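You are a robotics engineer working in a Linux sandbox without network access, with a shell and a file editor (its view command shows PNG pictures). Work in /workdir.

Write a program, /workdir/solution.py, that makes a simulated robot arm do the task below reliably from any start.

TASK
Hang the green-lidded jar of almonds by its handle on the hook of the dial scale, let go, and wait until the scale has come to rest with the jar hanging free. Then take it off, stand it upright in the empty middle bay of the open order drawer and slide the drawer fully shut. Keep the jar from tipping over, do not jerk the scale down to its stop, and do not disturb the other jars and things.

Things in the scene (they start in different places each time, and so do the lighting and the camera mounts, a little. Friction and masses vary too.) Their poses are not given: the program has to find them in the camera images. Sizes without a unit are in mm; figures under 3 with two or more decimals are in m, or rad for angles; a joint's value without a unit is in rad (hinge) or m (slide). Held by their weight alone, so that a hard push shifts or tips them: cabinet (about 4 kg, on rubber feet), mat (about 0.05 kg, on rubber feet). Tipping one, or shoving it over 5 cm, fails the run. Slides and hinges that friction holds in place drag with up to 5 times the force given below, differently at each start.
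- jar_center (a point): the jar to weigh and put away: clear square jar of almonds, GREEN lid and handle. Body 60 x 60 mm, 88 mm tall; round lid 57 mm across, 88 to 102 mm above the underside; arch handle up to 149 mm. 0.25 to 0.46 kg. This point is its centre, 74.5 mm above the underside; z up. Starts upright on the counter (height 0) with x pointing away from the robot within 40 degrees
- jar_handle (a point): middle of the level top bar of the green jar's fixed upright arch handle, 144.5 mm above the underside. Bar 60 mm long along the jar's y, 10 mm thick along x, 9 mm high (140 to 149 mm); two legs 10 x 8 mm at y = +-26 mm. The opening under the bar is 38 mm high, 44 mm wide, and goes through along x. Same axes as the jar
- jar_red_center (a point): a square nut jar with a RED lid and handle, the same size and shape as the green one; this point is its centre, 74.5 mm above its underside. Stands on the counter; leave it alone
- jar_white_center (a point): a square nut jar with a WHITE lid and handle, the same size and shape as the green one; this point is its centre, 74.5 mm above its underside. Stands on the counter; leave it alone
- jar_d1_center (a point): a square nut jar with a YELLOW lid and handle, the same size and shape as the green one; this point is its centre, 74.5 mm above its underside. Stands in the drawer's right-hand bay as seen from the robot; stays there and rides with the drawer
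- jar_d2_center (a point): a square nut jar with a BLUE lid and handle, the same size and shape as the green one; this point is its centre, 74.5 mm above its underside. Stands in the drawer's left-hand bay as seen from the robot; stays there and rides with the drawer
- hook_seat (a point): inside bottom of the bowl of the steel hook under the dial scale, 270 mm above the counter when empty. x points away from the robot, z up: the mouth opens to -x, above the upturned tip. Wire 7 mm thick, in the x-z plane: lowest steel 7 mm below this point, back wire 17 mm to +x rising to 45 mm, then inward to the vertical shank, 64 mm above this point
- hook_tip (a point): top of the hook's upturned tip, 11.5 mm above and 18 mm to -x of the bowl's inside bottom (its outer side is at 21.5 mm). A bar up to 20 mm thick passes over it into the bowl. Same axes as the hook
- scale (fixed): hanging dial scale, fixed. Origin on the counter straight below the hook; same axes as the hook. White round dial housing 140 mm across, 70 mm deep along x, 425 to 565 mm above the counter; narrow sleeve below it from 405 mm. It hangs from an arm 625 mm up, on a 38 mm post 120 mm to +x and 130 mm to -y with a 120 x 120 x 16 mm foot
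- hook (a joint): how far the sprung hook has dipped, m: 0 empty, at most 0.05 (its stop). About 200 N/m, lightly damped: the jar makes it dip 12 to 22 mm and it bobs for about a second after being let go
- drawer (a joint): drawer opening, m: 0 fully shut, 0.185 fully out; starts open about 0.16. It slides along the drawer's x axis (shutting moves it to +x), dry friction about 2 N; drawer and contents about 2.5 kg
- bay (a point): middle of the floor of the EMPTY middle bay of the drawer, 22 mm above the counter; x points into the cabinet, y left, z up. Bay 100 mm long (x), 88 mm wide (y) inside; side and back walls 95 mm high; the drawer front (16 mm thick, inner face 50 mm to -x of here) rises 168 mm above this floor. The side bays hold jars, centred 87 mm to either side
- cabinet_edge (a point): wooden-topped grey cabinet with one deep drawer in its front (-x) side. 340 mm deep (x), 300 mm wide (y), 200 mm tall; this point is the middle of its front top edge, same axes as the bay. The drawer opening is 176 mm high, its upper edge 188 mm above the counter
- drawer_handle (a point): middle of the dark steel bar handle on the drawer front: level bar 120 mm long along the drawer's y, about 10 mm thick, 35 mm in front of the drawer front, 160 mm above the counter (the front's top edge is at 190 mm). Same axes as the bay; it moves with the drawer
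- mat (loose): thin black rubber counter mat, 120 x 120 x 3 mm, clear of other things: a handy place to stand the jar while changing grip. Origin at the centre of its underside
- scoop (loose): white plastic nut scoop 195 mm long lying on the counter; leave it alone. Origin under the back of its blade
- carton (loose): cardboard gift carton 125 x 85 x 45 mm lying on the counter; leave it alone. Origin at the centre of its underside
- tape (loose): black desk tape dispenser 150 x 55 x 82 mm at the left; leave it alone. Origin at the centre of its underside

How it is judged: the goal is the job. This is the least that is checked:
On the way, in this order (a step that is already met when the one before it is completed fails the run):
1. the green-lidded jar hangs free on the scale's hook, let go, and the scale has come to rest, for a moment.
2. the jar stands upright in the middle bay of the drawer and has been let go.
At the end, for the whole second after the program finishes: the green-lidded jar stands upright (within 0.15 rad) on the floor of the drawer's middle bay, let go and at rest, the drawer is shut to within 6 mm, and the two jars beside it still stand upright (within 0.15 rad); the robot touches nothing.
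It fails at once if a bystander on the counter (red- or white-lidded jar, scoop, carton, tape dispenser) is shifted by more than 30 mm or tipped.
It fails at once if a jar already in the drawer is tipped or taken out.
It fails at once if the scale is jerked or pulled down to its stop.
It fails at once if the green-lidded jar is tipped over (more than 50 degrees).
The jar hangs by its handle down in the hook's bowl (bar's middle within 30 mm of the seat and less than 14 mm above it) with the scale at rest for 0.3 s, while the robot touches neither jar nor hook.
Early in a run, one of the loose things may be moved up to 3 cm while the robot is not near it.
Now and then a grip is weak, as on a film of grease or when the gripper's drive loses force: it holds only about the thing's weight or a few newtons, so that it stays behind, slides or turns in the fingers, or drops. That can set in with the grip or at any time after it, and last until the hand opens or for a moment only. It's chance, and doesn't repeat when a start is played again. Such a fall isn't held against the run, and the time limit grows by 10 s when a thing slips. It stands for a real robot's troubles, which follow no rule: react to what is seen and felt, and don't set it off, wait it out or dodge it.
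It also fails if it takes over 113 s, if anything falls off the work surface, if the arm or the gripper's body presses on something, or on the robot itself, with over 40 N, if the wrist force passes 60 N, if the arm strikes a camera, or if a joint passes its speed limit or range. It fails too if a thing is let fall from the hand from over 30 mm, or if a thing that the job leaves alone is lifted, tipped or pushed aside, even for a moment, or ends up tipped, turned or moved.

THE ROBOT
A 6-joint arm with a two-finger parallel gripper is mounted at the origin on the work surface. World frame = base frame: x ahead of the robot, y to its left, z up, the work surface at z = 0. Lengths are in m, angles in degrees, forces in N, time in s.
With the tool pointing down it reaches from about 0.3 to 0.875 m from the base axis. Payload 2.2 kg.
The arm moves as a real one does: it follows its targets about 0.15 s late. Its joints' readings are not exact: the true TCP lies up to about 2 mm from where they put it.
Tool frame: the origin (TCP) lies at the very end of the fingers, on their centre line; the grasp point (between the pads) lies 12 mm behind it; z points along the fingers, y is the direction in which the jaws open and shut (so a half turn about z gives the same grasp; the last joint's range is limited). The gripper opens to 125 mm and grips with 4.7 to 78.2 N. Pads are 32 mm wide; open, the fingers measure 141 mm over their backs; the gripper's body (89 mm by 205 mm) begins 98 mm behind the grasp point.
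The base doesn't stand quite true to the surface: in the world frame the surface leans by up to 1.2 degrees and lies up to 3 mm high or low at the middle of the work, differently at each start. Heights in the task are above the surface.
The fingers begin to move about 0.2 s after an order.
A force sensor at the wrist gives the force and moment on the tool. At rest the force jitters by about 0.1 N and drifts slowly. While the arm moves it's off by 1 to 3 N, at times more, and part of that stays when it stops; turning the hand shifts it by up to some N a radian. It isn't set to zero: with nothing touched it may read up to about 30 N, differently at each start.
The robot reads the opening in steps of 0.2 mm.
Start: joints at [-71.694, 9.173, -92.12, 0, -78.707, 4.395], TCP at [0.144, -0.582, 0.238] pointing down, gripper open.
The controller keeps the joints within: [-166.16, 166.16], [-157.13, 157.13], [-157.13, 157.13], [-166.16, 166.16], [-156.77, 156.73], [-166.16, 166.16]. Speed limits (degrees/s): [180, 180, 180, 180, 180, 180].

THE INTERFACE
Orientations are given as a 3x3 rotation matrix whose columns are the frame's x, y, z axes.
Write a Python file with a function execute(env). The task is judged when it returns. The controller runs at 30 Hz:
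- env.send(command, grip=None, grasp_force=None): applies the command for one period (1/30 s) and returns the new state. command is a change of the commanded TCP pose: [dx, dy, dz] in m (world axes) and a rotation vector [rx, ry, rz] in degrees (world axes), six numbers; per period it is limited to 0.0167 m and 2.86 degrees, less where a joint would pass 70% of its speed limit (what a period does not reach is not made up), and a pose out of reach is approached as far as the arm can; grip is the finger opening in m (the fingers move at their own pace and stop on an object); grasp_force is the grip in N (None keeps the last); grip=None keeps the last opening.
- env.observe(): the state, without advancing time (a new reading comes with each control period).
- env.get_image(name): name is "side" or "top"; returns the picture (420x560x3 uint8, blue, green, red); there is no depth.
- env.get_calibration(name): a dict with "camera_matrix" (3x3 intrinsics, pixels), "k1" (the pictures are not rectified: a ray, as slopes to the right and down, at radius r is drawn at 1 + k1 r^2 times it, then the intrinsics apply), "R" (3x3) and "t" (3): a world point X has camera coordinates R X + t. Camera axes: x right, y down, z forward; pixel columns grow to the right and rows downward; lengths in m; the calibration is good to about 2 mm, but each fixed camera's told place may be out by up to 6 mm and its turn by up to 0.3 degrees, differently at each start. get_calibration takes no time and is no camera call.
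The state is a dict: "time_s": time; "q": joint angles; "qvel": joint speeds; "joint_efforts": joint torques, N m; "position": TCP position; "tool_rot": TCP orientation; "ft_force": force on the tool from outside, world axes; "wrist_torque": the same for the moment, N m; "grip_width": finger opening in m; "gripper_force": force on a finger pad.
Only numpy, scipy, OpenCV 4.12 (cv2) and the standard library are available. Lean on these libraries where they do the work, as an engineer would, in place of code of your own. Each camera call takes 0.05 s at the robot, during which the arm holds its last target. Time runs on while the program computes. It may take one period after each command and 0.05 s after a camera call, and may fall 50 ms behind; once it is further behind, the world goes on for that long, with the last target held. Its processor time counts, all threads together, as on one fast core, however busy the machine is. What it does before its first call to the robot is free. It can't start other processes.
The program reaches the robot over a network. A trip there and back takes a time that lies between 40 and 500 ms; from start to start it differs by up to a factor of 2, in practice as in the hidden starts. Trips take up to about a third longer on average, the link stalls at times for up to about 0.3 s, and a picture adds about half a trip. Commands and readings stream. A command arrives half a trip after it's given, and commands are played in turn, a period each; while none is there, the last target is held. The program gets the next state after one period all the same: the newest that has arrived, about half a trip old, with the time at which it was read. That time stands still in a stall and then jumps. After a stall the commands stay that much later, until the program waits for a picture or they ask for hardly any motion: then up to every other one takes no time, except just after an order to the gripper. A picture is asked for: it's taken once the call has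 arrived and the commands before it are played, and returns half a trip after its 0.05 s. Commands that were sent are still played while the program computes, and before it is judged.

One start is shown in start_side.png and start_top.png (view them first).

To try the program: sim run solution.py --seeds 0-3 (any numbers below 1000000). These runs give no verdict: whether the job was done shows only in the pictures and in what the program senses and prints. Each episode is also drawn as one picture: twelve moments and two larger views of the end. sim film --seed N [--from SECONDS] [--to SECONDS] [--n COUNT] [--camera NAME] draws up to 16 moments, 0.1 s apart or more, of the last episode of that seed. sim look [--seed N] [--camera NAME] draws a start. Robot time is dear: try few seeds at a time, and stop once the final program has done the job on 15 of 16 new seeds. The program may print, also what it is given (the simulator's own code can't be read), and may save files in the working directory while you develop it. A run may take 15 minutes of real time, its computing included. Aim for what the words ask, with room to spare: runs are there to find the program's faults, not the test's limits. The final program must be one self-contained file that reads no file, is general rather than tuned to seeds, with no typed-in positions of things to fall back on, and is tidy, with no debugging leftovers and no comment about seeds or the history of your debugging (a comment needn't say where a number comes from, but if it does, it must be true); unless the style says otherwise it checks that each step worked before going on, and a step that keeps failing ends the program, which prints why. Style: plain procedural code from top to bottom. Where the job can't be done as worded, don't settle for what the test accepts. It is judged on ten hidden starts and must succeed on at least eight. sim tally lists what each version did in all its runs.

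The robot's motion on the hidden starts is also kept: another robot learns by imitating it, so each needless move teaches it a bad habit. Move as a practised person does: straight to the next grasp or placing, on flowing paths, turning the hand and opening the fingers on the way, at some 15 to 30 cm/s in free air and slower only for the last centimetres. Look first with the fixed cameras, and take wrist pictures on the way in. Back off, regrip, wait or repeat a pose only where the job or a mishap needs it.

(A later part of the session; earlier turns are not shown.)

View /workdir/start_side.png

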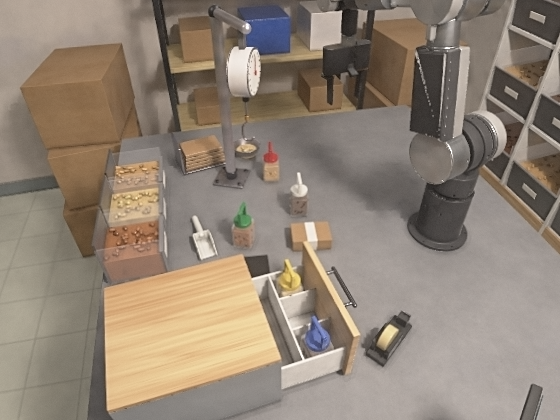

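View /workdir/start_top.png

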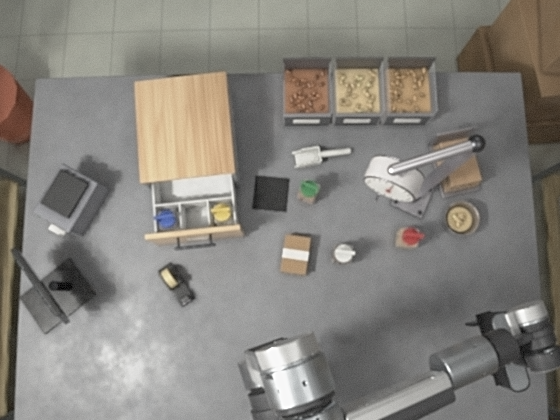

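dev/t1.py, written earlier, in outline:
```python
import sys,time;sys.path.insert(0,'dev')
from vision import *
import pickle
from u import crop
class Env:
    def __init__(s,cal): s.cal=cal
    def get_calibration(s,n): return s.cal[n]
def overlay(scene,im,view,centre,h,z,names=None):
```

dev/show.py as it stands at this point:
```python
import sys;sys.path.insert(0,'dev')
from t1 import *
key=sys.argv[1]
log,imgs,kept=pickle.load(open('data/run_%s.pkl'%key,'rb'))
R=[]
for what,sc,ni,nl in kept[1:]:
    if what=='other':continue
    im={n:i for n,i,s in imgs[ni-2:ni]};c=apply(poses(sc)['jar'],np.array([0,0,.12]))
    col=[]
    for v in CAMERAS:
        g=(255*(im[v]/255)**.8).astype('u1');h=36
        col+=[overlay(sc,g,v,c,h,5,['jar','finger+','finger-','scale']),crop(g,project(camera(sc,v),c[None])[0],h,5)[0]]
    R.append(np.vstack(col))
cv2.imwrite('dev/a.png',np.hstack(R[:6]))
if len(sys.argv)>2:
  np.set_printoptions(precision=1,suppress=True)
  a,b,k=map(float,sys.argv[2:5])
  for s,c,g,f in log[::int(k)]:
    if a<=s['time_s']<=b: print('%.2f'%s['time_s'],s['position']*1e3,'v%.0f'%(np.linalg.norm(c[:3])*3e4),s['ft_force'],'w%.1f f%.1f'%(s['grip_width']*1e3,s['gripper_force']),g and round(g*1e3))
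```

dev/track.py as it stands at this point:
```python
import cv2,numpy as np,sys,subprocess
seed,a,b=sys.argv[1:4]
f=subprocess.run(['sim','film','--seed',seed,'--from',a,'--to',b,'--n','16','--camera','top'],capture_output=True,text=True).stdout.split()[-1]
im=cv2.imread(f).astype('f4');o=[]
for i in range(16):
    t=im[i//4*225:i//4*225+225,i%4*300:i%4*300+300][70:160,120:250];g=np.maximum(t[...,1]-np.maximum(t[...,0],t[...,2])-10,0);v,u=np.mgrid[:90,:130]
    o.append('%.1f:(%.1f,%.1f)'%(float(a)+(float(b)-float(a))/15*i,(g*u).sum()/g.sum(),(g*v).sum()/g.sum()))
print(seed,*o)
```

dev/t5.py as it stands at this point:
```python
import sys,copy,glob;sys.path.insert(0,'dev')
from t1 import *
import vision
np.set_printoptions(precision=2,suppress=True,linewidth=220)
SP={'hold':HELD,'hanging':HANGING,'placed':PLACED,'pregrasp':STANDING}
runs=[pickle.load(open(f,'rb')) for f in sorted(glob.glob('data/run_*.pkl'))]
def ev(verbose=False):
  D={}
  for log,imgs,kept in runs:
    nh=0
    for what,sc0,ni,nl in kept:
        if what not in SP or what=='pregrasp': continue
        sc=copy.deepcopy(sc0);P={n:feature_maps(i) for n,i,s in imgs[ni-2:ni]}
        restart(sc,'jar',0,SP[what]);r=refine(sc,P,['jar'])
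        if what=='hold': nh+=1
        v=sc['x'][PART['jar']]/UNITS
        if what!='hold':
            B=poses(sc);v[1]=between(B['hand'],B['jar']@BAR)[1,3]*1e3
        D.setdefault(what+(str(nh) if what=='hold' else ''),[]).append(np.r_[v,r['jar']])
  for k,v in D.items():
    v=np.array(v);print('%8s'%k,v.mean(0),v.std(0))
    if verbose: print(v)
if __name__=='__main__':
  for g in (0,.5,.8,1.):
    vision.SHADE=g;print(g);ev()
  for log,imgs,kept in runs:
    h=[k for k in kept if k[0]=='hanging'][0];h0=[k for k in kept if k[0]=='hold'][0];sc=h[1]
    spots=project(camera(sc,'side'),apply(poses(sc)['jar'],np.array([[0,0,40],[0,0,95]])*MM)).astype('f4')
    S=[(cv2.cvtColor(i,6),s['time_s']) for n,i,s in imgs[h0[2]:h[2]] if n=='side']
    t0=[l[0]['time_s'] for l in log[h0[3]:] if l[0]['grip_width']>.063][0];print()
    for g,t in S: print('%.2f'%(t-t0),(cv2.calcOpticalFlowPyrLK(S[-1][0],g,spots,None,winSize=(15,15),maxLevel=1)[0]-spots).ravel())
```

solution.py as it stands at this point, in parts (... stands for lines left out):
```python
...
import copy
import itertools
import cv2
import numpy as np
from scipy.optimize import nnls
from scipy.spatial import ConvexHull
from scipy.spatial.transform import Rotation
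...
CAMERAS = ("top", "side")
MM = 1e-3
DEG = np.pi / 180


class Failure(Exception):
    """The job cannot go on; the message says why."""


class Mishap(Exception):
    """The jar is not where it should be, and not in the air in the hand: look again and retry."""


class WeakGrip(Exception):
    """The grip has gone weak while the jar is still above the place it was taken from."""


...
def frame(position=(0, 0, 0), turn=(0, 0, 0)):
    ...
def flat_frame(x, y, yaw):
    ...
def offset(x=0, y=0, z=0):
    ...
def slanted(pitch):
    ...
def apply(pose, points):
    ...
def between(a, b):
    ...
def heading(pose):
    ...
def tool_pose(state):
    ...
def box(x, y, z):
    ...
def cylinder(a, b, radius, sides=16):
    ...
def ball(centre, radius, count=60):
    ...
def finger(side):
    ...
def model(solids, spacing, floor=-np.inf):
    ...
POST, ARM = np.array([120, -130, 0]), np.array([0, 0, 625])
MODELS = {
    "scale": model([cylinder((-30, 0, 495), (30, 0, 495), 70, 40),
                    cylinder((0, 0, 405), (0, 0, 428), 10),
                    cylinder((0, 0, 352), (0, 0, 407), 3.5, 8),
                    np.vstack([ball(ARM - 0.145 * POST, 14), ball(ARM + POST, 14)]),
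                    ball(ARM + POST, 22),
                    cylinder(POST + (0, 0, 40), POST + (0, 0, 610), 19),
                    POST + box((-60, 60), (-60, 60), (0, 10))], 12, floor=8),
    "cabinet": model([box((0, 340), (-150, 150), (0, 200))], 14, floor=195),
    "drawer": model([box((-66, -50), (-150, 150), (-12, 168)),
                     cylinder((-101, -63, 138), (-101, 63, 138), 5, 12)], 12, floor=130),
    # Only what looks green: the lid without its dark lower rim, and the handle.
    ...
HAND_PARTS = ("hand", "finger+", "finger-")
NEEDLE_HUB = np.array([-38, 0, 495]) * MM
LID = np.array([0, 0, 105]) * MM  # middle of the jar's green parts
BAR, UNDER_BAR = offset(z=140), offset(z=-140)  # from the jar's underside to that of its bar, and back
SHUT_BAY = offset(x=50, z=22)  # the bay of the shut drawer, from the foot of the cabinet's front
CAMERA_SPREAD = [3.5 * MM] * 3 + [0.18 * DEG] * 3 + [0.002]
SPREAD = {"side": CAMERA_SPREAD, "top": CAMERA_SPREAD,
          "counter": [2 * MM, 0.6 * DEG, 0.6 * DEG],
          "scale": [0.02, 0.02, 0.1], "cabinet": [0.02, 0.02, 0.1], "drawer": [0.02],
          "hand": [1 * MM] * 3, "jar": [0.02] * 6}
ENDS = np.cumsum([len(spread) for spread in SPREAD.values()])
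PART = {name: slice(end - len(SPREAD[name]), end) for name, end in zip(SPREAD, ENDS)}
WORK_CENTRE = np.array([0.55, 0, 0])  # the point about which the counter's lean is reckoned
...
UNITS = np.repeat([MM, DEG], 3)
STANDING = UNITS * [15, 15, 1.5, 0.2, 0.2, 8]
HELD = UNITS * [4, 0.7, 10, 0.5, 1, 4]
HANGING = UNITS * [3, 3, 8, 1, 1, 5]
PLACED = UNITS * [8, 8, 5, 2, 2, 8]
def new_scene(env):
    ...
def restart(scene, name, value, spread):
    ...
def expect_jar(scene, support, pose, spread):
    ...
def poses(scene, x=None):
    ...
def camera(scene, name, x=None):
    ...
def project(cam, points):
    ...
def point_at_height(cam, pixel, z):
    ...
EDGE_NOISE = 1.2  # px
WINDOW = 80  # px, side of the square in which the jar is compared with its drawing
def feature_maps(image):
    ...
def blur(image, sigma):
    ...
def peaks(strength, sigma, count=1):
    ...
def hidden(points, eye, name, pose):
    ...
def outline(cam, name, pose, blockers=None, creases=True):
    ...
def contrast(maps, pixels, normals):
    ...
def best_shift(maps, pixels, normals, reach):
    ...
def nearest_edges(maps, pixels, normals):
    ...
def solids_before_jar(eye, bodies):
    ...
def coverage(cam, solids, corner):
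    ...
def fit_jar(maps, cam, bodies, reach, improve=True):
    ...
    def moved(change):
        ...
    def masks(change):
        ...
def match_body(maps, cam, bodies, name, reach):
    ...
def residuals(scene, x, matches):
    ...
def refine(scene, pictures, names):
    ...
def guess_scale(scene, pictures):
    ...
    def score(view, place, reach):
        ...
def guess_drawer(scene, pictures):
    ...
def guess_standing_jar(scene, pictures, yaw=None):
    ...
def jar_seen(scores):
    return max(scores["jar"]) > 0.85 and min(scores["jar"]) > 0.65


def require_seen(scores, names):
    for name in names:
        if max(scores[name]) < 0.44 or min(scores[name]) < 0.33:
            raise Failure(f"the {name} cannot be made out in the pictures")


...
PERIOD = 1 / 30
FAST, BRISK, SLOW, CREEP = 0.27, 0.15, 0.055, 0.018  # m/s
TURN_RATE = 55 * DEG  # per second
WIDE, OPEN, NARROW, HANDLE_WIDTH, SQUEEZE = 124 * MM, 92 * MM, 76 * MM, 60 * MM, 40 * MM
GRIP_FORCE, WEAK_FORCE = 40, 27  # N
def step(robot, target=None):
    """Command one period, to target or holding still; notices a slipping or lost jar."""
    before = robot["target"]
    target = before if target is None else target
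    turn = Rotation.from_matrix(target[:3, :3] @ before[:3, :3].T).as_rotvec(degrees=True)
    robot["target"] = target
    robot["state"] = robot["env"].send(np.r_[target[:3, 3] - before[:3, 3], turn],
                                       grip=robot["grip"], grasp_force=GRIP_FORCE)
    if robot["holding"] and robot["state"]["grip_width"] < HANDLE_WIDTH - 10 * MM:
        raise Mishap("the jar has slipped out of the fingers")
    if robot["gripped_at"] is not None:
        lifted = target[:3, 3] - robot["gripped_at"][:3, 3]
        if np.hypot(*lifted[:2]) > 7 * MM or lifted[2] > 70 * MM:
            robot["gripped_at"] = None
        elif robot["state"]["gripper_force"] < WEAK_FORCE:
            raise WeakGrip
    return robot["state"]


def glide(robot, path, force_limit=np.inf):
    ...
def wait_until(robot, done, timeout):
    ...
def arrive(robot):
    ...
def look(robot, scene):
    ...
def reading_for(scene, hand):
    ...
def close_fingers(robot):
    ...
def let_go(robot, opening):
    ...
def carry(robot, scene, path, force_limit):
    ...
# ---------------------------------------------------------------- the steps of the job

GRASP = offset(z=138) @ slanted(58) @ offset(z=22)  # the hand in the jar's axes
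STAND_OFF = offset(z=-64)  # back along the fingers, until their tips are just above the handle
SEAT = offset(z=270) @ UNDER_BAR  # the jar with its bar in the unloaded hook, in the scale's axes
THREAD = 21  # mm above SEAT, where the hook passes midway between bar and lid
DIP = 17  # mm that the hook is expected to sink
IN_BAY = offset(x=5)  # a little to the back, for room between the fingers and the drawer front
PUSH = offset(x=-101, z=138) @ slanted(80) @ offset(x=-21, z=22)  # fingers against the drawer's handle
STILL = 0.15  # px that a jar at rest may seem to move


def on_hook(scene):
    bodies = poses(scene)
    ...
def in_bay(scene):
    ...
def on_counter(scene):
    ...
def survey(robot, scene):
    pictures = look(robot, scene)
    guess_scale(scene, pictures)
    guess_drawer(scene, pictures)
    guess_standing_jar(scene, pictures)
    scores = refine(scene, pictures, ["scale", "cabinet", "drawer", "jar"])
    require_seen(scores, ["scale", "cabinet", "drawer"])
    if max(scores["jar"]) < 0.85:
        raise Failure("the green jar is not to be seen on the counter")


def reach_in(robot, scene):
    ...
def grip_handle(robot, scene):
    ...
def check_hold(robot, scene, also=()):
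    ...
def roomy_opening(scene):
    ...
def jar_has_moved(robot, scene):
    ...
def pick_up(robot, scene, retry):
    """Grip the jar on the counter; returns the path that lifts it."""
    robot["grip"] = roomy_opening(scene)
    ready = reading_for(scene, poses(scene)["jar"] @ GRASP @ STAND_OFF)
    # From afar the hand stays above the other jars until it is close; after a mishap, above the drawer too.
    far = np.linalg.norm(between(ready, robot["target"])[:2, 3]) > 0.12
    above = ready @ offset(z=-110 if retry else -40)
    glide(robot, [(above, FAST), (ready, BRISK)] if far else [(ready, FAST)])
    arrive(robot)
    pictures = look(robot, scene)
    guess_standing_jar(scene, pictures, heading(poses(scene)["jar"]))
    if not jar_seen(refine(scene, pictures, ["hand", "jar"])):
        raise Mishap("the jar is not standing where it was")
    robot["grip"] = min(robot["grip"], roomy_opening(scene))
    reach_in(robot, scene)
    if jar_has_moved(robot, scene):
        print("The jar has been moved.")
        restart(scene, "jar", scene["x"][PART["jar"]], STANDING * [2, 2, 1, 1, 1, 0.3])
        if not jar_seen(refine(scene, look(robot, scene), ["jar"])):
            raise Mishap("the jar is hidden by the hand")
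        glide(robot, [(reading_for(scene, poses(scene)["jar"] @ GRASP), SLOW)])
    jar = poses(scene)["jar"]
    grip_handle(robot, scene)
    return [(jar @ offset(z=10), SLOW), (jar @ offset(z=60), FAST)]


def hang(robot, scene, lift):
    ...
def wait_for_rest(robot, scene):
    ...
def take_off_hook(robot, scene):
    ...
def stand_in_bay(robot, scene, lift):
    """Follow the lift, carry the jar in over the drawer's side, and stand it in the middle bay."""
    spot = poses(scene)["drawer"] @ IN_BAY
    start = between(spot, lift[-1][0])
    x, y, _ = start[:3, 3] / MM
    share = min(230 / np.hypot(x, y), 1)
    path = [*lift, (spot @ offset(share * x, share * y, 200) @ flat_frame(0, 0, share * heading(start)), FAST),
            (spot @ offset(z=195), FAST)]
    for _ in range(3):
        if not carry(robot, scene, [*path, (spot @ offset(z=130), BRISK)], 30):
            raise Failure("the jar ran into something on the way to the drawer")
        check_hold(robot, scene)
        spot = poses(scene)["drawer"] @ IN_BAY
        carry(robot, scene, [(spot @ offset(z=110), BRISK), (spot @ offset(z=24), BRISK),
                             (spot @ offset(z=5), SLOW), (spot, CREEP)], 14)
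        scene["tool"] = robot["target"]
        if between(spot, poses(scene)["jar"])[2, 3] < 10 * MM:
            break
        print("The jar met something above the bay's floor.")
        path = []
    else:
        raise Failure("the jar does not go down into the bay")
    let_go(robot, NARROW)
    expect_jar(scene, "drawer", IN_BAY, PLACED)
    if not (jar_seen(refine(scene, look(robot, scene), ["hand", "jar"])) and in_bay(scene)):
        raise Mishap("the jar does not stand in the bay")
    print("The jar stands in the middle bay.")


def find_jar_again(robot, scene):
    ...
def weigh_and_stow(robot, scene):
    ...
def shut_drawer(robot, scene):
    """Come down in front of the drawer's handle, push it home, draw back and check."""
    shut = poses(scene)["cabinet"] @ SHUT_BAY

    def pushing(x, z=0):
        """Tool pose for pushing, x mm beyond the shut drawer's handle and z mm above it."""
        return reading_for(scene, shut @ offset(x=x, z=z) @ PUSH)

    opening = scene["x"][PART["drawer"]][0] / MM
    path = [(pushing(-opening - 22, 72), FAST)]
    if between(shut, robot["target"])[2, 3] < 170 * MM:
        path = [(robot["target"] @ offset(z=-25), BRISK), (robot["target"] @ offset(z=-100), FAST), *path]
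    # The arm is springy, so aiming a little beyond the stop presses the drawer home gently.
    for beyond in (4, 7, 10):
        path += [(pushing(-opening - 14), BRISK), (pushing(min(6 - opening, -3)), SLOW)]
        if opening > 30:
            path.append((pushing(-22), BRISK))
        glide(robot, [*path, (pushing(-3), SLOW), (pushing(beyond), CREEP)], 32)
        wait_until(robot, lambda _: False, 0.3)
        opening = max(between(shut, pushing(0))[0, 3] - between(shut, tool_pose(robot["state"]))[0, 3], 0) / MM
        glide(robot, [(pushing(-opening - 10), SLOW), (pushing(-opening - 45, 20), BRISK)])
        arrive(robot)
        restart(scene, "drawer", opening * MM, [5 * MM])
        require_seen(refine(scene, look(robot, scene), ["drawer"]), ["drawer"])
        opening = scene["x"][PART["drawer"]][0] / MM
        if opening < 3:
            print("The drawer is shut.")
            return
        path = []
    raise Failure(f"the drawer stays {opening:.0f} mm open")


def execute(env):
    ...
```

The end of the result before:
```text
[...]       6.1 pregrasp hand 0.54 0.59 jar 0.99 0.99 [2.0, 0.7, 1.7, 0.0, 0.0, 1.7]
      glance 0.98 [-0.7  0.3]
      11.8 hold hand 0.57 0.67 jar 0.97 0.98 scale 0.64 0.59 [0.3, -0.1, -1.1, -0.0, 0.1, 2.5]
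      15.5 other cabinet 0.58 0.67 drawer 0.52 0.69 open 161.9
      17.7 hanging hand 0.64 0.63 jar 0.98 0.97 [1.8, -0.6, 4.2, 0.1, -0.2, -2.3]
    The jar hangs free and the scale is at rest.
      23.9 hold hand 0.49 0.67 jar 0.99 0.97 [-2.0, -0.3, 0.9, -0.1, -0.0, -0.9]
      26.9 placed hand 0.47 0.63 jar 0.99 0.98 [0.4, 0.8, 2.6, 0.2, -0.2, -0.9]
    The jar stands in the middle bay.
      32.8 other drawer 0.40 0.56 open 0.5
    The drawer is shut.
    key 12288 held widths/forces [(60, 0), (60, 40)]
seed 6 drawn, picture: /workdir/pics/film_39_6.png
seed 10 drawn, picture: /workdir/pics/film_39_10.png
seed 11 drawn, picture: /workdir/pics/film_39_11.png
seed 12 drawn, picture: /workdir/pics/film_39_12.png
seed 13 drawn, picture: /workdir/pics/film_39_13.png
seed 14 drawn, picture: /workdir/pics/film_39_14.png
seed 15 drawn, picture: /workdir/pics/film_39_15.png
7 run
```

```bash
cd /workdir; export OMP_NUM_THREADS=1 OPENBLAS_NUM_THREADS=1; cat > dev/audit.py <<'E'
import sys,glob;sys.path.insert(0,'dev')
from t1 import *
from scipy.spatial import cKDTree
def dense(solids): return model(solids,3)['samples'][:,:3]
def dist(pts,solid):
    e=ConvexHull(solid*MM).equations;return (pts@e[:,:3].T+e[:,3]).max(1).min()*1e3
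slab=box((-27,27),(-102,102),(-122,-224));bump=box((-63,-27),(-20,20),(-110,-150));wrist=cylinder((0,0,-224),(0,0,-400),40)
dial=cylinder((-35,0,495),(35,0,495),70,40);rod=cylinder((0,0,334),(0,0,425),7);front=box((-66,-50),(-150,150),(-12,168));cab=box((0,340),(-150,150),(0,200))
O={'dial':('scale',dense([dial,rod])),'front':('drawer',dense([front])),'cab':('cabinet',dense([cab]))}
for f in sorted(glob.glob('data/run_*')):
    log,imgs,kept=pickle.load(open(f,'rb'));pl=[k for k in kept if k[0]=='placed']
    if not pl: continue
    sc=pl[-1][1];B=poses(sc);m={}
    for i,(s,c,g,_) in enumerate(log[:pl[-1][3]+32]):
        T=tool_pose(s);w=s['grip_width']*500
        for n,(b,P) in O.items():
            p=apply(between(T,B[b]),P)
            if np.linalg.norm(p,axis=1).min()>.3: continue
            d=min(dist(p,x) for x in(slab,bump,wrist,finger(1)+(0,w,0),finger(-1)-(0,w,0)));m[n]=min(m.get(n,999),d)
    H=[k for k in kept if k[0]=='hold'];r=[]
    for h in H:
        L=[]
        for l in log[h[3]:]:
            if l[0]['grip_width']>.062:break
            L.append(l[0]['ft_force'])
        L=np.array(L)-L[0];r.append((np.abs(L[:,:2]).max().round(1),L[-3,2].round(1)))
    print(f,{k:round(v) for k,v in m.items()},'thread/place lateral max, final dFz',np.array(r).tolist())
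E
python3 dev/audit.py; sim tally | tail -8; python3 dev/show.py 11076 6.3 7.5 1
```

```text
data/run_11076.pkl {'dial': 14, 'front': 9, 'cab': 47} thread/place lateral max, final dFz [[3.5, 3.4], [1.6, 5.4]]
data/run_12288.pkl {'dial': 17, 'front': 6, 'cab': 20} thread/place lateral max, final dFz [[1.3, 3.5], [3.0, 10.3]]
data/run_20050.pkl {'dial': 15, 'front': 8, 'cab': 47} thread/place lateral max, final dFz [[3.0, 3.6], [1.8, 3.7]]
data/run_22618.pkl {'dial': 17, 'front': 6, 'cab': 42} thread/place lateral max, final dFz [[1.3, 2.9], [1.7, 6.4]]
data/run_29889.pkl {'dial': 16, 'front': 8, 'cab': 57} thread/place lateral max, final dFz [[1.4, 3.3], [3.1, 11.0]]
data/run_40143.pkl {'dial': 15, 'front': 9, 'cab': 59} thread/place lateral max, final dFz [[1.4, 3.3], [2.5, 10.5]]
data/run_4071.pkl {'dial': 15, 'cab': 54, 'front': 6} thread/place lateral max, final dFz [[1.3, 3.7], [1.4, 4.8]]
data/run_42291.pkl {'dial': 16, 'front': 5, 'cab': 65} thread/place lateral max, final dFz [[1.2, 3.6], [1.7, 4.7]]
data/run_47401.pkl {'dial': 16, 'front': 7, 'cab': 59} thread/place lateral max, final dFz [[2.2, 3.4], [2.4, 10.5]]
data/run_54289.pkl {'dial': 14, 'front': 10, 'cab': 62} thread/place lateral max, final dFz [[2.8, 3.5], [2.0, 8.7]]
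data/run_8109.pkl {'dial': 15, 'front': 9, 'cab': 35} thread/place lateral max, final dFz [[1.3, 3.5], [1.6, 2.9]]
version 2, dev/probe2.py: 1 runs, on seeds 0; peak wrist force 1 N, highest fall 0 mm, largest shift of a thing to be left alone 0 mm
version 3, dev/probe.py: 16 runs, on seeds 0-15; peak wrist force 1 N, highest fall 0 mm, largest shift of a thing to be left alone 0 mm
version 4, dev/run.py: 1 runs, on seeds 0; peak wrist force 10 N, highest fall 0 mm, largest shift of a thing to be left alone 0 mm
version 5, dev/run.py: 4 runs, on seeds 1-4; peak wrist force 15 N, highest fall 0 mm, largest shift of a thing to be left alone 0 mm
version 6, dev/run.py: 6 runs, on seeds 5-10; peak wrist force 15 N, highest fall 0 mm, largest shift of a thing to be left alone 0 mm
version 7, dev/run.py: 2 runs, on seeds 6,10; peak wrist force 11 N, highest fall 0 mm, largest shift of a thing to be left alone 0 mm
version 8, dev/run.py: 7 runs, on seeds 6,10-15; peak wrist force 16 N, highest fall 0 mm, largest shift of a thing to be left alone 0 mm
The program as it stands hasn't run.
6.33 [ 492.4 -465.2  117. ] v0 [-2.6 14.2  3.6] w123.9 f0.0 40
6.37 [ 492.4 -465.2  116.9] v0 [-2.5 14.2  3.7] w123.9 f0.0 40
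6.39 [ 492.4 -465.2  116.9] v0 [-2.6 14.3  3.7] w123.9 f0.0 40
6.43 [ 492.4 -465.2  116.9] v0 [-2.4 14.4  3.7] w123.9 f0.0 40
6.46 [ 492.4 -465.2  116.8] v0 [-2.5 14.1  3.7] w123.9 f0.0 40
6.49 [ 492.4 -465.1  116.8] v0 [-2.4 14.1  3.8] w123.9 f0.0 40
6.53 [ 492.4 -465.1  116.8] v0 [-2.3 14.3  3.6] w122.9 f0.0 40
6.57 [ 492.4 -465.1  116.7] v0 [-2.3 14.2  3.5] w116.4 f0.0 40
6.59 [ 492.4 -465.1  116.7] v0 [-2.2 14.2  3.8] w110.9 f0.0 40
6.63 [ 492.4 -465.1  116.7] v0 [-2.5 14.3  3.6] w100.7 f0.0 40
6.66 [ 492.4 -465.1  116.7] v0 [-2.4 14.1  3.5] w94.2 f0.0 40
6.69 [ 492.4 -465.1  116.7] v0 [-2.5 14.1  3.7] w85.1 f0.0 40
6.73 [ 492.4 -465.1  116.6] v0 [-2.4 14.3  3.5] w73.9 f0.0 40
6.77 [ 492.4 -465.1  116.6] v0 [-2.5 14.3  3.6] w64.6 f0.0 40
6.78 [ 492.4 -464.7  116.7] v0 [-1.9 15.7  5.4] w60.1 f1.1 40
6.78 [ 492.4 -464.7  116.7] v0 [-1.9 15.7  5.4] w60.1 f1.1 40
6.78 [ 492.4 -464.7  116.7] v0 [-1.9 15.7  5.4] w60.1 f1.1 40
6.78 [ 492.4 -464.7  116.7] v0 [-1.9 15.7  5.4] w60.1 f1.1 40
6.78 [ 492.4 -464.7  116.7] v0 [-1.9 15.7  5.4] w60.1 f1.1 40
6.97 [ 492.4 -464.9  116.6] v0 [-2.6 14.4  3.6] w59.7 f40.0 40
6.99 [ 492.4 -464.9  116.6] v0 [-2.3 14.6  3.7] w59.7 f40.0 40
7.03 [ 492.5 -464.9  116.6] v0 [-2.3 14.3  3.5] w59.7 f40.0 40
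7.06 [ 492.4 -464.9  116.6] v2 [-2.3 14.5  3.6] w59.7 f40.0 40
7.09 [ 492.4 -464.9  116.6] v5 [-2.4 14.5  3.6] w59.7 f40.0 40
7.12 [ 492.4 -464.9  116.6] v10 [-2.5 14.5  3.7] w59.7 f40.0 40
7.16 [ 492.4 -464.9  116.6] v16 [-2.4 14.6  3.5] w59.7 f40.0 40
7.19 [ 492.4 -464.9  116.6] v24 [-2.4 14.6  3.7] w59.7 f40.0 40
7.23 [ 492.5 -464.9  116.6] v36 [-2.2 14.7  3.6] w59.7 f40.0 40
7.26 [ 492.5 -464.9  116.6] v52 [-2.2 14.6  3.6] w59.7 f40.0 40
7.29 [ 492.4 -464.9  116.6] v74 [-2.3 14.4  3.6] w59.7 f40.0 40
7.33 [ 492.4 -464.9  116.6] v100 [-2.3 14.4  3.6] w59.7 f40.0 40
7.36 [ 492.5 -464.9  116.6] v130 [-2.4 14.5  3.6] w59.7 f40.0 40
7.39 [ 492.5 -464.9  116.6] v162 [-2.4 14.4  3.6] w59.7 f40.0 40
7.42 [ 492.4 -465.   116.6] v191 [-1.9 14.   2.2] w59.7 f40.0 40
7.47 [ 492.  -464.8  116.7] v217 [-2.  12.8 -0.4] w59.7 f40.0 40
7.49 [ 491.5 -464.3  116.8] v237 [-2.5 13.6 -0.9] w59.7 f40.0 40
```

```bash
cd /workdir; export OMP_NUM_THREADS=1 OPENBLAS_NUM_THREADS=1; sed -i "s/;m\[n\]=min(m.get(n,999),d)/\n            if d<m.get(n,999): m[n]=d;m['_'+n]=i-pl[-1][3]\n            if i==pl[-1][3]-1 and n=='front': m['at release']=d/" dev/audit.py; python3 dev/audit.py | cut -c1-120; python3 dev/show.py 42291 25.0 27.6 2
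```

```text
data/run_11076.pkl {'dial': 14, '_dial': -235, 'front': 9, '_front': 26, 'cab': 47, '_cab': -37, 'at release': 16} threa
data/run_12288.pkl {'dial': 17, '_dial': -246, 'front': 6, '_front': 26, 'cab': 20, '_cab': -396, 'at release': 11} thre
data/run_20050.pkl {'dial': 15, '_dial': -259, 'front': 8, '_front': 27, 'cab': 47, '_cab': -41, 'at release': 14} threa
data/run_22618.pkl {'dial': 17, '_dial': -249, 'front': 6, '_front': 26, 'cab': 42, '_cab': -402, 'at release': 12} thre
data/run_29889.pkl {'dial': 16, '_dial': -248, 'front': 8, '_front': 25, 'cab': 57, '_cab': -41, 'at release': 14} threa
data/run_40143.pkl {'dial': 15, '_dial': -234, 'front': 9, '_front': 27, 'cab': 59, '_cab': -42, 'at release': 15} threa
data/run_4071.pkl {'dial': 15, '_dial': -269, 'cab': 54, '_cab': -42, 'front': 6, '_front': 28, 'at release': 13} thread
data/run_42291.pkl {'dial': 16, '_dial': -260, 'front': 5, '_front': 28, 'cab': 65, '_cab': -43, 'at release': 11} threa
data/run_47401.pkl {'dial': 16, '_dial': -228, 'front': 7, '_front': 25, 'cab': 59, '_cab': -42, 'at release': 13} threa
data/run_54289.pkl {'dial': 14, '_dial': -235, 'front': 10, '_front': 28, 'cab': 62, '_cab': -42, 'at release': 17} thre
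data/run_8109.pkl {'dial': 15, '_dial': -241, 'front': 9, '_front': 26, 'cab': 35, '_cab': -568, 'at release': 17} threa
25.02 [582.2 291.1 139.8] v0 [-7.7  8.2 -1.9] w59.7 f40.0 76
25.07 [582.5 291.3 139.7] v0 [-7.8  8.6 -0.2] w59.7 f40.0 76
25.16 [582.6 291.4 139.7] v0 [-8.   8.5  0.3] w59.7 f40.0 76
25.23 [582.7 291.4 139.7] v0 [-8.2  8.2  1.5] w59.7 f40.0 76
25.29 [582.7 291.4 139.7] v0 [-8.6  8.3  2.3] w59.7 f40.0 76
25.36 [582.6 291.6 139.3] v0 [-7.4  8.8  0.5] w65.6 f0.0 76
25.43 [582.1 291.1 138.6] v0 [-7.5  8.5 -0.1] w73.5 f0.0 76
26.36 [581.9 291.  138.3] v5 [-7.4  8.5 -0.4] w76.0 f0.0 76
26.43 [581.9 290.9 138.3] v27 [-7.4  8.5 -0.2] w76.0 f0.0 76
26.49 [581.9 290.9 138.3] v65 [-7.4  8.5 -0.1] w76.0 f0.0 76
26.56 [581.8 290.9 138.2] v117 [-7.5  8.4 -0.1] w76.0 f0.0 76
26.62 [581.8 290.8 138.2] v172 [-7.4  8.6 -0. ] w76.0 f0.0 76
26.68 [581.7 290.7 138.2] v218 [-7.3  8.8 -0.1] w76.0 f0.0 76
26.76 [580.7 289.5 138.4] v248 [-6.7  8.9 -0.4] w76.0 f0.0 76
26.82 [579.1 288.4 140.2] v255 [-6.6  8.3 -1.1] w76.0 f0.0 76
26.89 [575.5 288.3 146.2] v238 [-5.9  8.1 -1.9] w76.0 f0.0 76
26.96 [570.7 288.6 155. ] v226 [-6.   9.1 -2.3] w76.0 f0.0 76
27.02 [564.5 289.1 166.5] v241 [-6.9  9.  -0.9] w76.0 f0.0 76
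27.09 [556.8 289.3 179.6] v261 [-7.1  8.8 -0.9] w76.0 f0.0 76
27.16 [547.7 289.5 193. ] v267 [-5.8  9.7  1. ] w76.0 f0.0 76
27.23 [536.2 289.  203.6] v248 [-8.5  6.7 -0.3] w76.0 f0.0 76
27.29 [523.4 289.  211.5] v199 [-8.1  7.4  1.2] w76.0 f0.0 76
27.36 [509.2 289.6 216.3] v147 [-8.9  6.8  0.9] w76.0 f0.0 76
27.43 [493.3 289.9 217.3] v133 [-8.1  9.1 -1.3] w76.0 f0.0 76
27.48 [478.3 290.8 216.6] v145 [-9.3  7.8 -0.1] w76.0 f0.0 76
27.56 [460.6 292.4 214.9] v150 [-8.4  8.8  0.7] w76.0 f0.0 76
```

```bash
cd /workdir; python3 - <<'E'
s=open('solution.py').read()
def rep(a,b):
    global s
    assert s.count(a)==1,a
    s=s.replace(a,b)
rep('''        path = [(robot["target"] @ offset(z=-25), BRISK), (robot["target"] @ offset(z=-100), FAST), *path]
''','''        path = [(offset(z=25) @ robot["target"], BRISK), (offset(z=50) @ robot["target"] @ offset(z=-50), FAST), *path]
''')
rep('IN_BAY = offset(x=5)','IN_BAY = offset(x=6)')
rep('if max(scores[name]) < 0.44 or min(scores[name]) < 0.33:','if np.mean(scores[name]) < 0.38:')
open('solution.py','w').write(s)
E
cp solution.py dev/vision.py
cat > dev/fault.py <<'E'
F={'n':0,'prev':None,'k':0,'fired':{}}
def FAULT(w,grip,force):
    if grip==SQUEEZE and F['prev']!=SQUEEZE: F['n']+=1;F['k']=0
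    F['prev']=grip;F['k']+=1
    if grip!=SQUEEZE or not w.log: return grip,force
    p=w.log[-1][0]['position']
    for i,(kind,n,cond) in enumerate(PLAN):
        if n!=F['n']: continue
        if i not in F['fired'] and cond(p,F['k']): F['fired'][i]=F['k'];print('  INJECT',kind,p.round(3))
        if i in F['fired']:
            if kind=='weak': return grip,6
            if F['k']-F['fired'][i]<8: return .066,force
    return grip,force
E
mk(){ cat solution.py dev/wrap.py dev/fault.py > dev/f.py; echo "PLAN=$2" >> dev/f.py; sim run dev/f.py --seeds $1 | grep -v "other\|0.00 0.00\|peaks"; }
mk 20 "[('weak',1,lambda p,k:k>30),('weak',3,lambda p,k:True),('drop',4,lambda p,k:k>26)]"
mk 21 "[('drop',1,lambda p,k:p[2]>.2)]"
mk 22 "[('drop',2,lambda p,k:p[1]>-.16)]"
mk 23 "[('drop',2,lambda p,k:p[1]>.2 and p[2]<.25)]"
```

```text
seed 20: ran (43.0 s, 1.18 s of it while the program computed)
  printed:
      0.5 pregrasp scale 0.55 0.58 cabinet 0.55 0.74 drawer 0.53 0.68 jar 1.00 0.99 [6.5, -0.4, 0.4, -0.0, -0.0, -1.6]
      6.0 pregrasp hand 0.57 0.69 jar 0.99 0.99 [5.3, 7.5, 0.0, 0.0, 0.0, -3.9]
      glance 0.99 [-1.7  0.9]
      INJECT weak [0.66 0.   0.12]
    The grip is weak: gripping afresh.
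      14.8 hold hand 0.54 0.65 jar 0.98 0.92 scale 0.53 0.58 [-1.9, -0.3, 0.2, -0.0, -0.4, 4.5]
      20.2 hanging hand 0.58 0.68 jar 0.99 0.96 [2.7, -2.5, -1.9, -0.1, -0.4, 8.3]
    The jar hangs free and the scale is at rest.
      INJECT weak [ 0.593 -0.329  0.238]
    The grip is weak: gripping afresh.
      INJECT drop [ 0.592 -0.328  0.237]
    The grip is weak: gripping afresh.
      32.1 hold hand 0.55 0.69 jar 0.97 0.95 [-0.0, 0.0, 1.6, 0.0, -0.0, -4.7]
      35.5 placed hand 0.56 0.66 jar 0.98 0.96 [-0.0, 0.6, 2.7, 0.0, -0.1, -3.1]
    The jar stands in the middle bay.
    The drawer is shut.
    key 45443 held widths/forces [(59, 40), (60, 5), (60, 10), (60, 40), (61, 0)]
seed 20 drawn, picture: /workdir/pics/film_40_20.png
1 run
seed 21: ran (20.22 s, 2.33 s of it while the program computed)
  printed:
      0.5 pregrasp scale 0.49 0.62 cabinet 0.65 0.74 drawer 0.50 0.62 jar 0.99 0.99 [-4.6, -8.5, -1.0, -0.0, -0.0, 1.3]
      4.0 pregrasp hand 0.58 0.66 jar 0.98 0.49 [-4.1, 2.4, -0.0, 0.0, 0.0, 1.5]
    Mishap: the jar is not standing where it was.
      6.0 hanging jar 0.39 0.96 [-65.1, -18.2, 2.0, -0.7, 2.0, 4.3]
      6.0 placed jar 0.00 0.70 [52.7, 51.3, -14.2, 1.1, -0.0, 18.7]
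      6.0 pregrasp jar 0.99 0.99 [-1.3, 2.5, -0.3, 0.0, 0.0, 3.7]
      8.0 pregrasp hand 0.58 0.64 jar 0.99 0.99 [-4.3, 2.1, -0.2, 0.0, 0.0, 0.6]
      glance 0.97 [-1.  -0.4]
      INJECT drop [ 0.499 -0.437  0.204]
    Mishap: the jar has slipped out of the fingers.
      14.3 hanging jar 0.00 0.79 [-12.0, -2.7, -13.3, -0.1, 0.4, -1.0]
      14.3 placed jar 0.00 0.69 [52.9, 49.8, -13.7, 1.1, -0.1, 13.6]
      14.3 pregrasp jar 0.88 0.09 [-2.4, -13.5, 0.0, 0.0, -0.0, -33.5]
      16.3 hanging jar 0.00 0.79 [-12.2, -2.8, -13.3, -0.1, 0.4, -0.0]
      16.3 placed jar 0.00 0.71 [52.4, 52.2, -14.2, 1.1, -0.0, 17.5]
      16.3 pregrasp jar 0.88 0.09 [-0.6, -10.0, 0.0, 0.0, -0.0, -31.3]
      18.5 hanging jar 0.00 0.79 [-12.1, -2.7, -13.3, -0.1, 0.4, -1.4]
      18.5 placed jar 0.00 0.71 [52.7, 50.4, -14.1, 1.2, -0.0, 21.7]
      18.5 pregrasp jar 0.89 0.09 [-0.3, -9.9, 0.0, 0.0, -0.0, -32.5]
    Stopped: the jar is neither on the hook nor upright on the counter or in the bay.
    key 22924 held widths/forces [(46, 0), (53, 0), (60, 0), (60, 5), (60, 40)]
seed 21 drawn, picture: /workdir/pics/film_41_21.png
1 run
seed 22: ran (29.46 s, 2.13 s of it while the program computed)
  printed:
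      0.6 pregrasp scale 0.55 0.54 cabinet 0.71 0.77 drawer 0.64 0.55 jar 0.99 0.99 [-2.2, -0.2, -0.6, 0.0, -0.0, -1.7]
      5.6 pregrasp hand 0.56 0.60 jar 0.99 0.99 [3.1, 4.6, -0.4, 0.0, -0.0, 0.1]
      glance 0.98 [-0.6  0.9]
      11.0 hold hand 0.54 0.51 jar 1.00 0.99 scale 0.57 0.54 [-0.3, 0.1, -1.2, 0.0, -0.3, 2.6]
      16.6 hanging hand 0.58 0.53 jar 1.00 0.96 [0.7, -0.2, 0.2, 0.1, -0.4, 0.4]
    The jar hangs free and the scale is at rest.
      INJECT drop [ 0.556 -0.158  0.317]
    Mishap: the jar has slipped out of the fingers.
      23.3 pregrasp jar 0.81 0.11 [-11.6, 9.6, -0.0, 0.0, 0.0, -2.9]
      25.5 pregrasp jar 0.81 0.12 [-16.1, 8.9, -0.0, 0.0, 0.0, -5.2]
      27.7 pregrasp jar 0.82 0.04 [6.0, 21.1, -0.0, 0.0, -0.0, -5.0]
    Stopped: the jar is neither on the hook nor upright on the counter or in the bay.
    key 2887 held widths/forces [(46, 0), (53, 0), (60, 40), (61, 0)]
seed 22 drawn, picture: /workdir/pics/film_42_22.png
1 run
seed 23: ran (32.55 s, 1.61 s of it while the program computed)
  printed:
      0.5 pregrasp scale 0.63 0.61 cabinet 0.64 0.71 drawer 0.54 0.65 jar 0.99 0.99 [-3.3, -2.8, -0.0, 0.0, 0.0, -4.2]
      4.8 pregrasp hand 0.59 0.65 jar 0.99 0.99 [1.0, 4.7, 0.2, 0.0, 0.0, 1.7]
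      glance 0.99 [-2.   0.1]
      9.9 hold hand 0.60 0.61 jar 0.99 0.97 scale 0.64 0.61 [-2.3, -0.2, 2.2, 0.0, -0.5, 1.6]
      15.6 hanging hand 0.66 0.61 jar 0.99 0.97 [0.9, -0.6, -1.1, 0.1, -0.3, 2.1]
    The jar hangs free and the scale is at rest.
      21.8 hold hand 0.43 0.66 jar 0.99 0.97 [-0.6, -0.3, 1.8, -0.0, 0.2, -2.1]
      INJECT drop [0.593 0.32  0.25 ]
    The jar met something above the bay's floor.
    Mishap: the jar has slipped out of the fingers.
      25.6 placed jar 0.99 0.99 [4.3, -2.0, 3.6, 0.4, -0.3, 2.0]
    The drawer is shut.
    key 36921 held widths/forces [(49, 20), (57, 20), (60, 5), (60, 40)]
seed 23 drawn, picture: /workdir/pics/film_43_23.png
1 run
```

```bash
cd /workdir; python3 - <<'E'
import sys;sys.path.insert(0,'dev')
from t1 import *
R=[]
for key,ks in((22924,(1,-1)),(2887,(-1,))):
    log,imgs,kept=pickle.load(open('data/run_%d.pkl'%key,'rb'))
    for k in ks:
        what,sc,ni,nl=kept[k];im={n:i for n,i,s in imgs[ni-2:ni]};c=apply(poses(sc)['jar'],np.array([0,0,.08]))
        R.append(np.hstack([overlay(sc,im[v],v,c,50,4,['jar','finger+','finger-']) for v in CAMERAS]+[crop(im[v],project(camera(sc,v),c[None])[0],50,4)[0] for v in CAMERAS]))
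        print([round(i[2]['time_s'],2) for i in imgs[ni-2:ni]])
cv2.imwrite('dev/a.png',np.vstack(R))
E
python3 dev/track.py 21 3 4.5; sim film --seed 21 --from 11 --to 12.8 --n 16; sim tally | tail -5
```

View /workdir/dev/a.png

```text
[3.71, 4.03]
[18.23, 18.53]
[27.33, 27.68]
21 3.0:(89.4,60.0) 3.1:(89.4,60.0) 3.2:(89.5,60.0) 3.3:(89.4,60.0) 3.4:(89.4,60.0) 3.5:(89.5,60.0) 3.6:(89.5,60.0) 3.7:(93.3,57.4) 3.8:(93.3,57.4) 3.9:(93.3,57.4) 4.0:(93.3,57.4) 4.1:(93.3,57.4) 4.2:(93.3,57.4) 4.3:(93.3,57.4) 4.4:(93.3,57.4) 4.5:(93.3,57.4)
picture: /workdir/pics/part_14_21.png
version 9, dev/f.py: 1 runs, on seeds 20; peak wrist force 14 N, highest fall 2 mm, largest shift of a thing to be left alone 0 mm
version 10, dev/f.py: 1 runs, on seeds 21; peak wrist force 6 N, highest fall 128 mm, largest shift of a thing to be left alone 0 mm
version 11, dev/f.py: 1 runs, on seeds 22; peak wrist force 6 N, highest fall 180 mm, largest shift of a thing to be left alone 0 mm
version 12, dev/f.py: 1 runs, on seeds 23; peak wrist force 44 N, highest fall 30 mm, largest shift of a thing to be left alone 0 mm
The program as it stands hasn't run.
```

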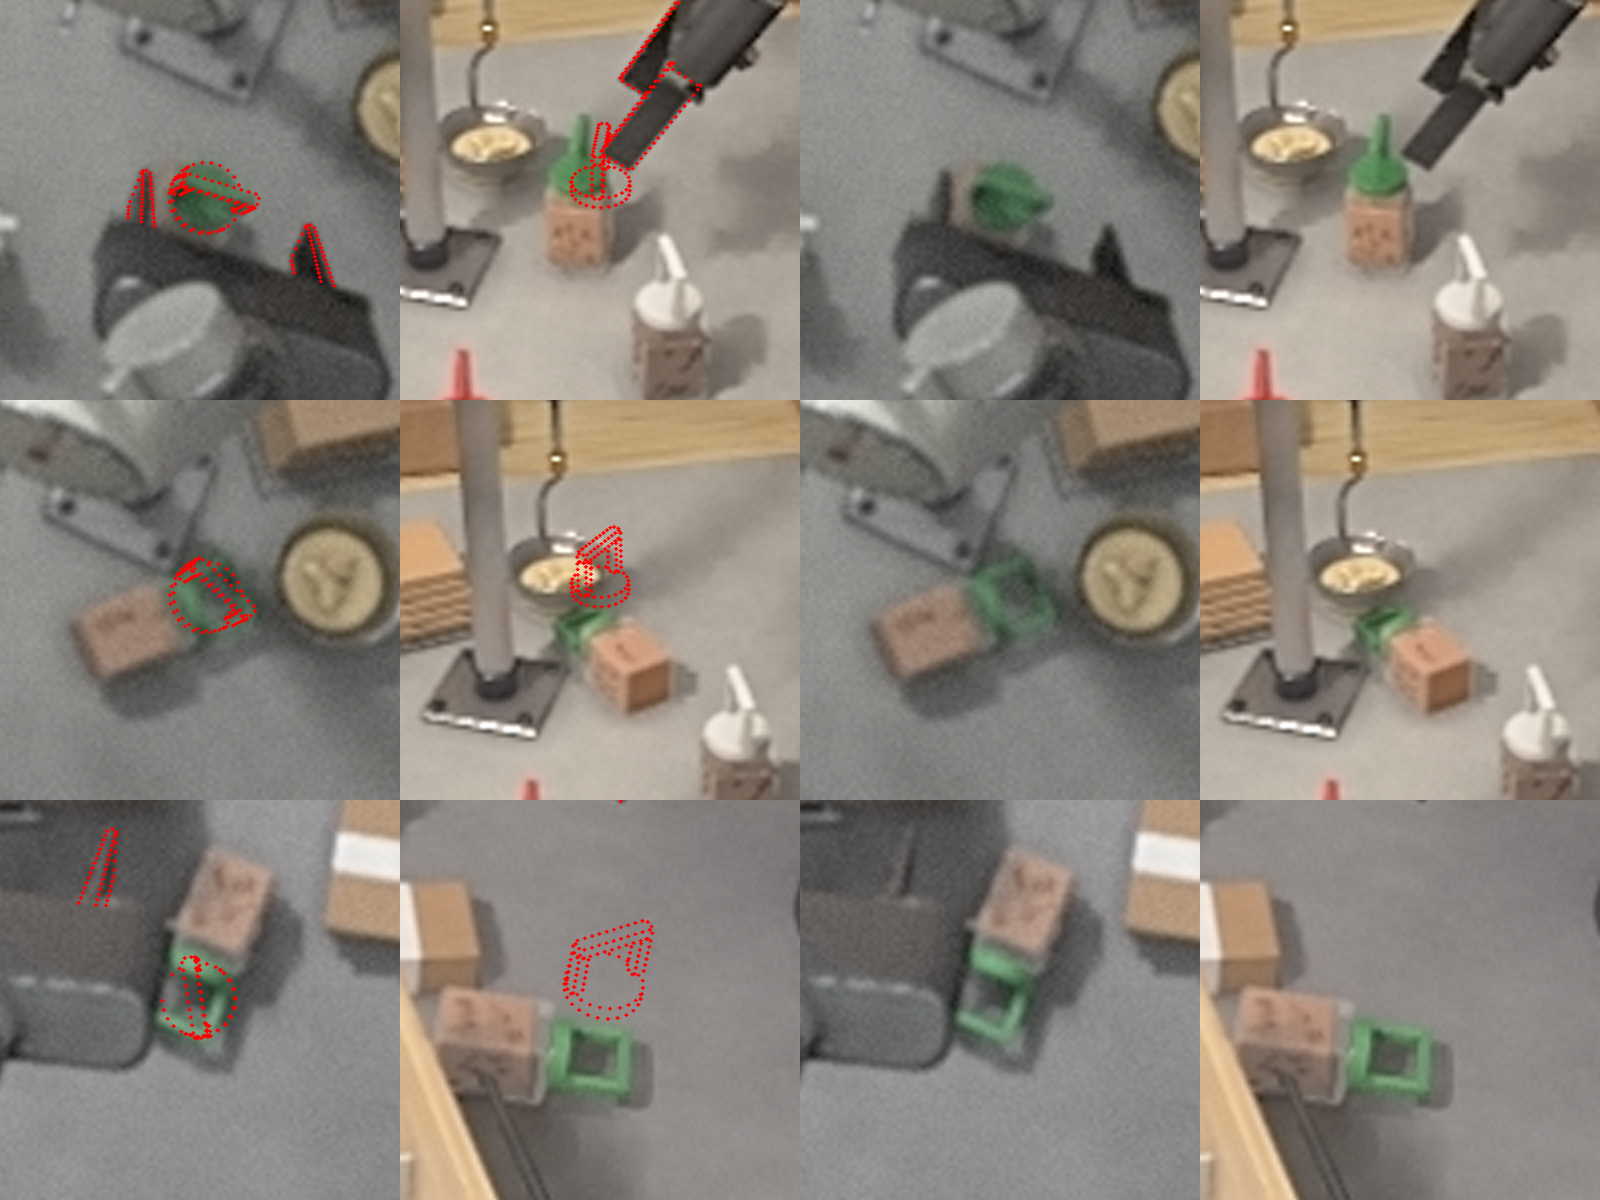

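```bash
cd /workdir; python3 - <<'E'
s=open('solution.py').read()
def rep(a,b):
    global s
    assert s.count(a)==1,a
    s=s.replace(a,b)
rep('''    pictures = look(robot, scene)
    guess_standing_jar(scene, pictures, heading(poses(scene)["jar"]))
    if not jar_seen(refine(scene, pictures, ["hand", "jar"])):
        raise Mishap("the jar is not standing where it was")
''','''    for _ in range(2):  # the two cameras disagree if the jar is moved between their pictures
        trial = copy.deepcopy(scene)
        pictures = look(robot, trial)
        guess_standing_jar(trial, pictures, heading(poses(scene)["jar"]))
        scores = refine(trial, pictures, ["hand", "jar"])
        if jar_seen(scores):
            scene.update(trial)
            break
    else:
        raise Mishap("the jar is not standing where it was")
'''.replace('''        scores = refine(trial, pictures, ["hand", "jar"])
        if jar_seen(scores):''','''        if jar_seen(refine(trial, pictures, ["hand", "jar"])):'''))
rep('(spot @ offset(z=24), BRISK)','(spot @ offset(z=30), BRISK)')
rep('"""The jar is not where it should be, and not in the air in the hand: look again and retry."""','"""The jar is out of the hand or not where it should be: find it again and carry on from there."""')
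rep('return max(scores["jar"]) > 0.85 and min(scores["jar"]) > 0.65','return max(scores["jar"]) > 0.88 and min(scores["jar"]) > 0.75')
open('solution.py','w').write(s)
E
cp solution.py dev/vision.py
cat >> dev/fault.py <<'E'
_step=step
def step(robot,target=None):
    """'lose': the fingers part without the readings showing it until the hand has moved off."""
    if LOSE and F['n']==LOSE[0] and robot['holding'] and not F.get('lost'):
        F.setdefault('p0',robot['target'][:3,3].copy());d=np.linalg.norm(robot['target'][:3,3]-F['p0'])
        if d>LOSE[1]:
            F.setdefault('kk',0);F['kk']+=1
            if F['kk']>LOSE[2]: F['lost']=1;print('  INJECT lose')
            r2=dict(robot,grip=.07,holding=False,gripped_at=None);st=_step(r2,target);robot['target'],robot['state']=r2['target'],st;robot['gripped_at']=None;return st
    return _step(robot,target)
E
mk(){ cat solution.py dev/wrap.py dev/fault.py > dev/f.py; echo "PLAN=[];LOSE=$2" >> dev/f.py; sed -i 's/if grip==SQUEEZE and F\[.prev.\]!=SQUEEZE:/if grip==SQUEEZE and F["prev"] not in (SQUEEZE,.07):/' dev/f.py; sim run dev/f.py --seeds $1 | grep -v "other\|0.00 0.00"; }
mk 21 "(2,.008,40)"; mk 24 "(2,.068,25)"
```

```text
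seed 21: ran (42.88 s, 2.27 s of it while the program computed)
  peaks (forces smoothed over 0.04 s; joint_speed as a share of its limit): {'wrist_N': 12.8, 'joint_speed': 0.36}
  printed:
      0.5 pregrasp scale 0.49 0.62 cabinet 0.65 0.74 drawer 0.50 0.62 jar 0.99 0.99 [-4.6, -8.5, -1.0, -0.0, -0.0, 1.3]
      4.0 pregrasp hand 0.58 0.66 jar 0.99 0.42 [-4.2, 2.5, -0.0, 0.0, 0.0, 2.7]
      4.8 pregrasp hand 0.57 0.66 jar 0.99 0.99 [-0.2, 1.7, -0.2, 0.0, -0.0, 0.9]
      glance 0.99 [-1.7 -0.2]
      10.2 hold hand 0.57 0.60 jar 0.99 0.98 scale 0.50 0.61 [-0.9, -0.2, 0.3, -0.0, -0.5, 2.3]
      15.8 hanging hand 0.57 0.58 jar 0.99 0.98 [0.2, 0.9, -0.4, 0.1, -0.4, 0.6]
    The jar hangs free and the scale is at rest.
      INJECT lose
    Mishap: the jar has slipped out of the fingers.
      21.2 hanging jar 0.99 0.99 [-0.4, -0.6, -2.6, -0.0, 0.1, -1.9]
      23.7 hanging hand 0.56 0.63 jar 0.99 0.99 [-0.4, -0.5, -2.7, -0.0, 0.1, -1.3]
    The jar hangs free and the scale is at rest.
      32.1 hold hand 0.53 0.69 jar 0.99 0.98 [-0.4, -0.1, 0.7, 0.0, 0.2, -1.7]
      35.2 placed hand 0.51 0.67 jar 0.99 0.99 [0.1, 2.2, 3.1, 0.1, -0.2, 2.1]
    The jar stands in the middle bay.
    The drawer is shut.
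    key 22924 held widths/forces [(49, 0), (57, 0), (60, 30), (60, 35), (60, 40)]
seed 21 drawn, picture: /workdir/pics/film_44_21.png
1 run
seed 24: ran (26.39 s, 1.73 s of it while the program computed)
  peaks (forces smoothed over 0.04 s; joint_speed as a share of its limit): {'wrist_N': 6.84, 'joint_speed': 0.41}
  printed:
      0.5 pregrasp scale 0.51 0.53 cabinet 0.71 0.70 drawer 0.63 0.71 jar 1.00 1.00 [11.1, -7.3, -0.4, 0.0, -0.0, 2.1]
      4.4 pregrasp hand 0.45 0.55 jar 0.99 0.99 [-0.2, -1.3, 0.1, -0.0, 0.0, -0.8]
      glance 0.99 [-0.9 -1.6]
      9.5 hold hand 0.55 0.56 jar 0.99 0.99 scale 0.51 0.53 [-1.5, -0.1, 1.2, 0.0, -0.4, 4.9]
      15.2 hanging hand 0.57 0.51 jar 0.98 0.99 [0.0, 0.7, -2.3, 0.2, -0.5, -1.0]
    The jar hangs free and the scale is at rest.
      INJECT lose
    Mishap: the jar has slipped out of the fingers.
      21.1 hanging jar 0.00 0.27 [0.0, 0.0, 0.0, 0.0, 0.0, 0.0]
      21.1 pregrasp jar 0.93 0.29 [1.5, -5.0, 0.0, 0.0, -0.0, -11.6]
      22.9 hanging jar 0.00 0.26 [0.0, 0.0, 0.0, 0.0, 0.0, 0.0]
      22.9 pregrasp jar 0.93 0.35 [2.3, -4.4, 0.0, 0.0, -0.0, -12.7]
      24.8 hanging jar 0.00 0.28 [0.0, 0.0, 0.0, 0.0, 0.0, 0.0]
      24.8 pregrasp jar 0.93 0.34 [3.2, -3.9, 0.0, 0.0, -0.0, -3.6]
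    Stopped: the jar is neither on the hook nor upright on the counter or in the bay.
    key 9698 held widths/forces [(49, 0), (59, 0), (60, 40)]
seed 24 drawn, picture: /workdir/pics/film_45_24.png
1 run
```

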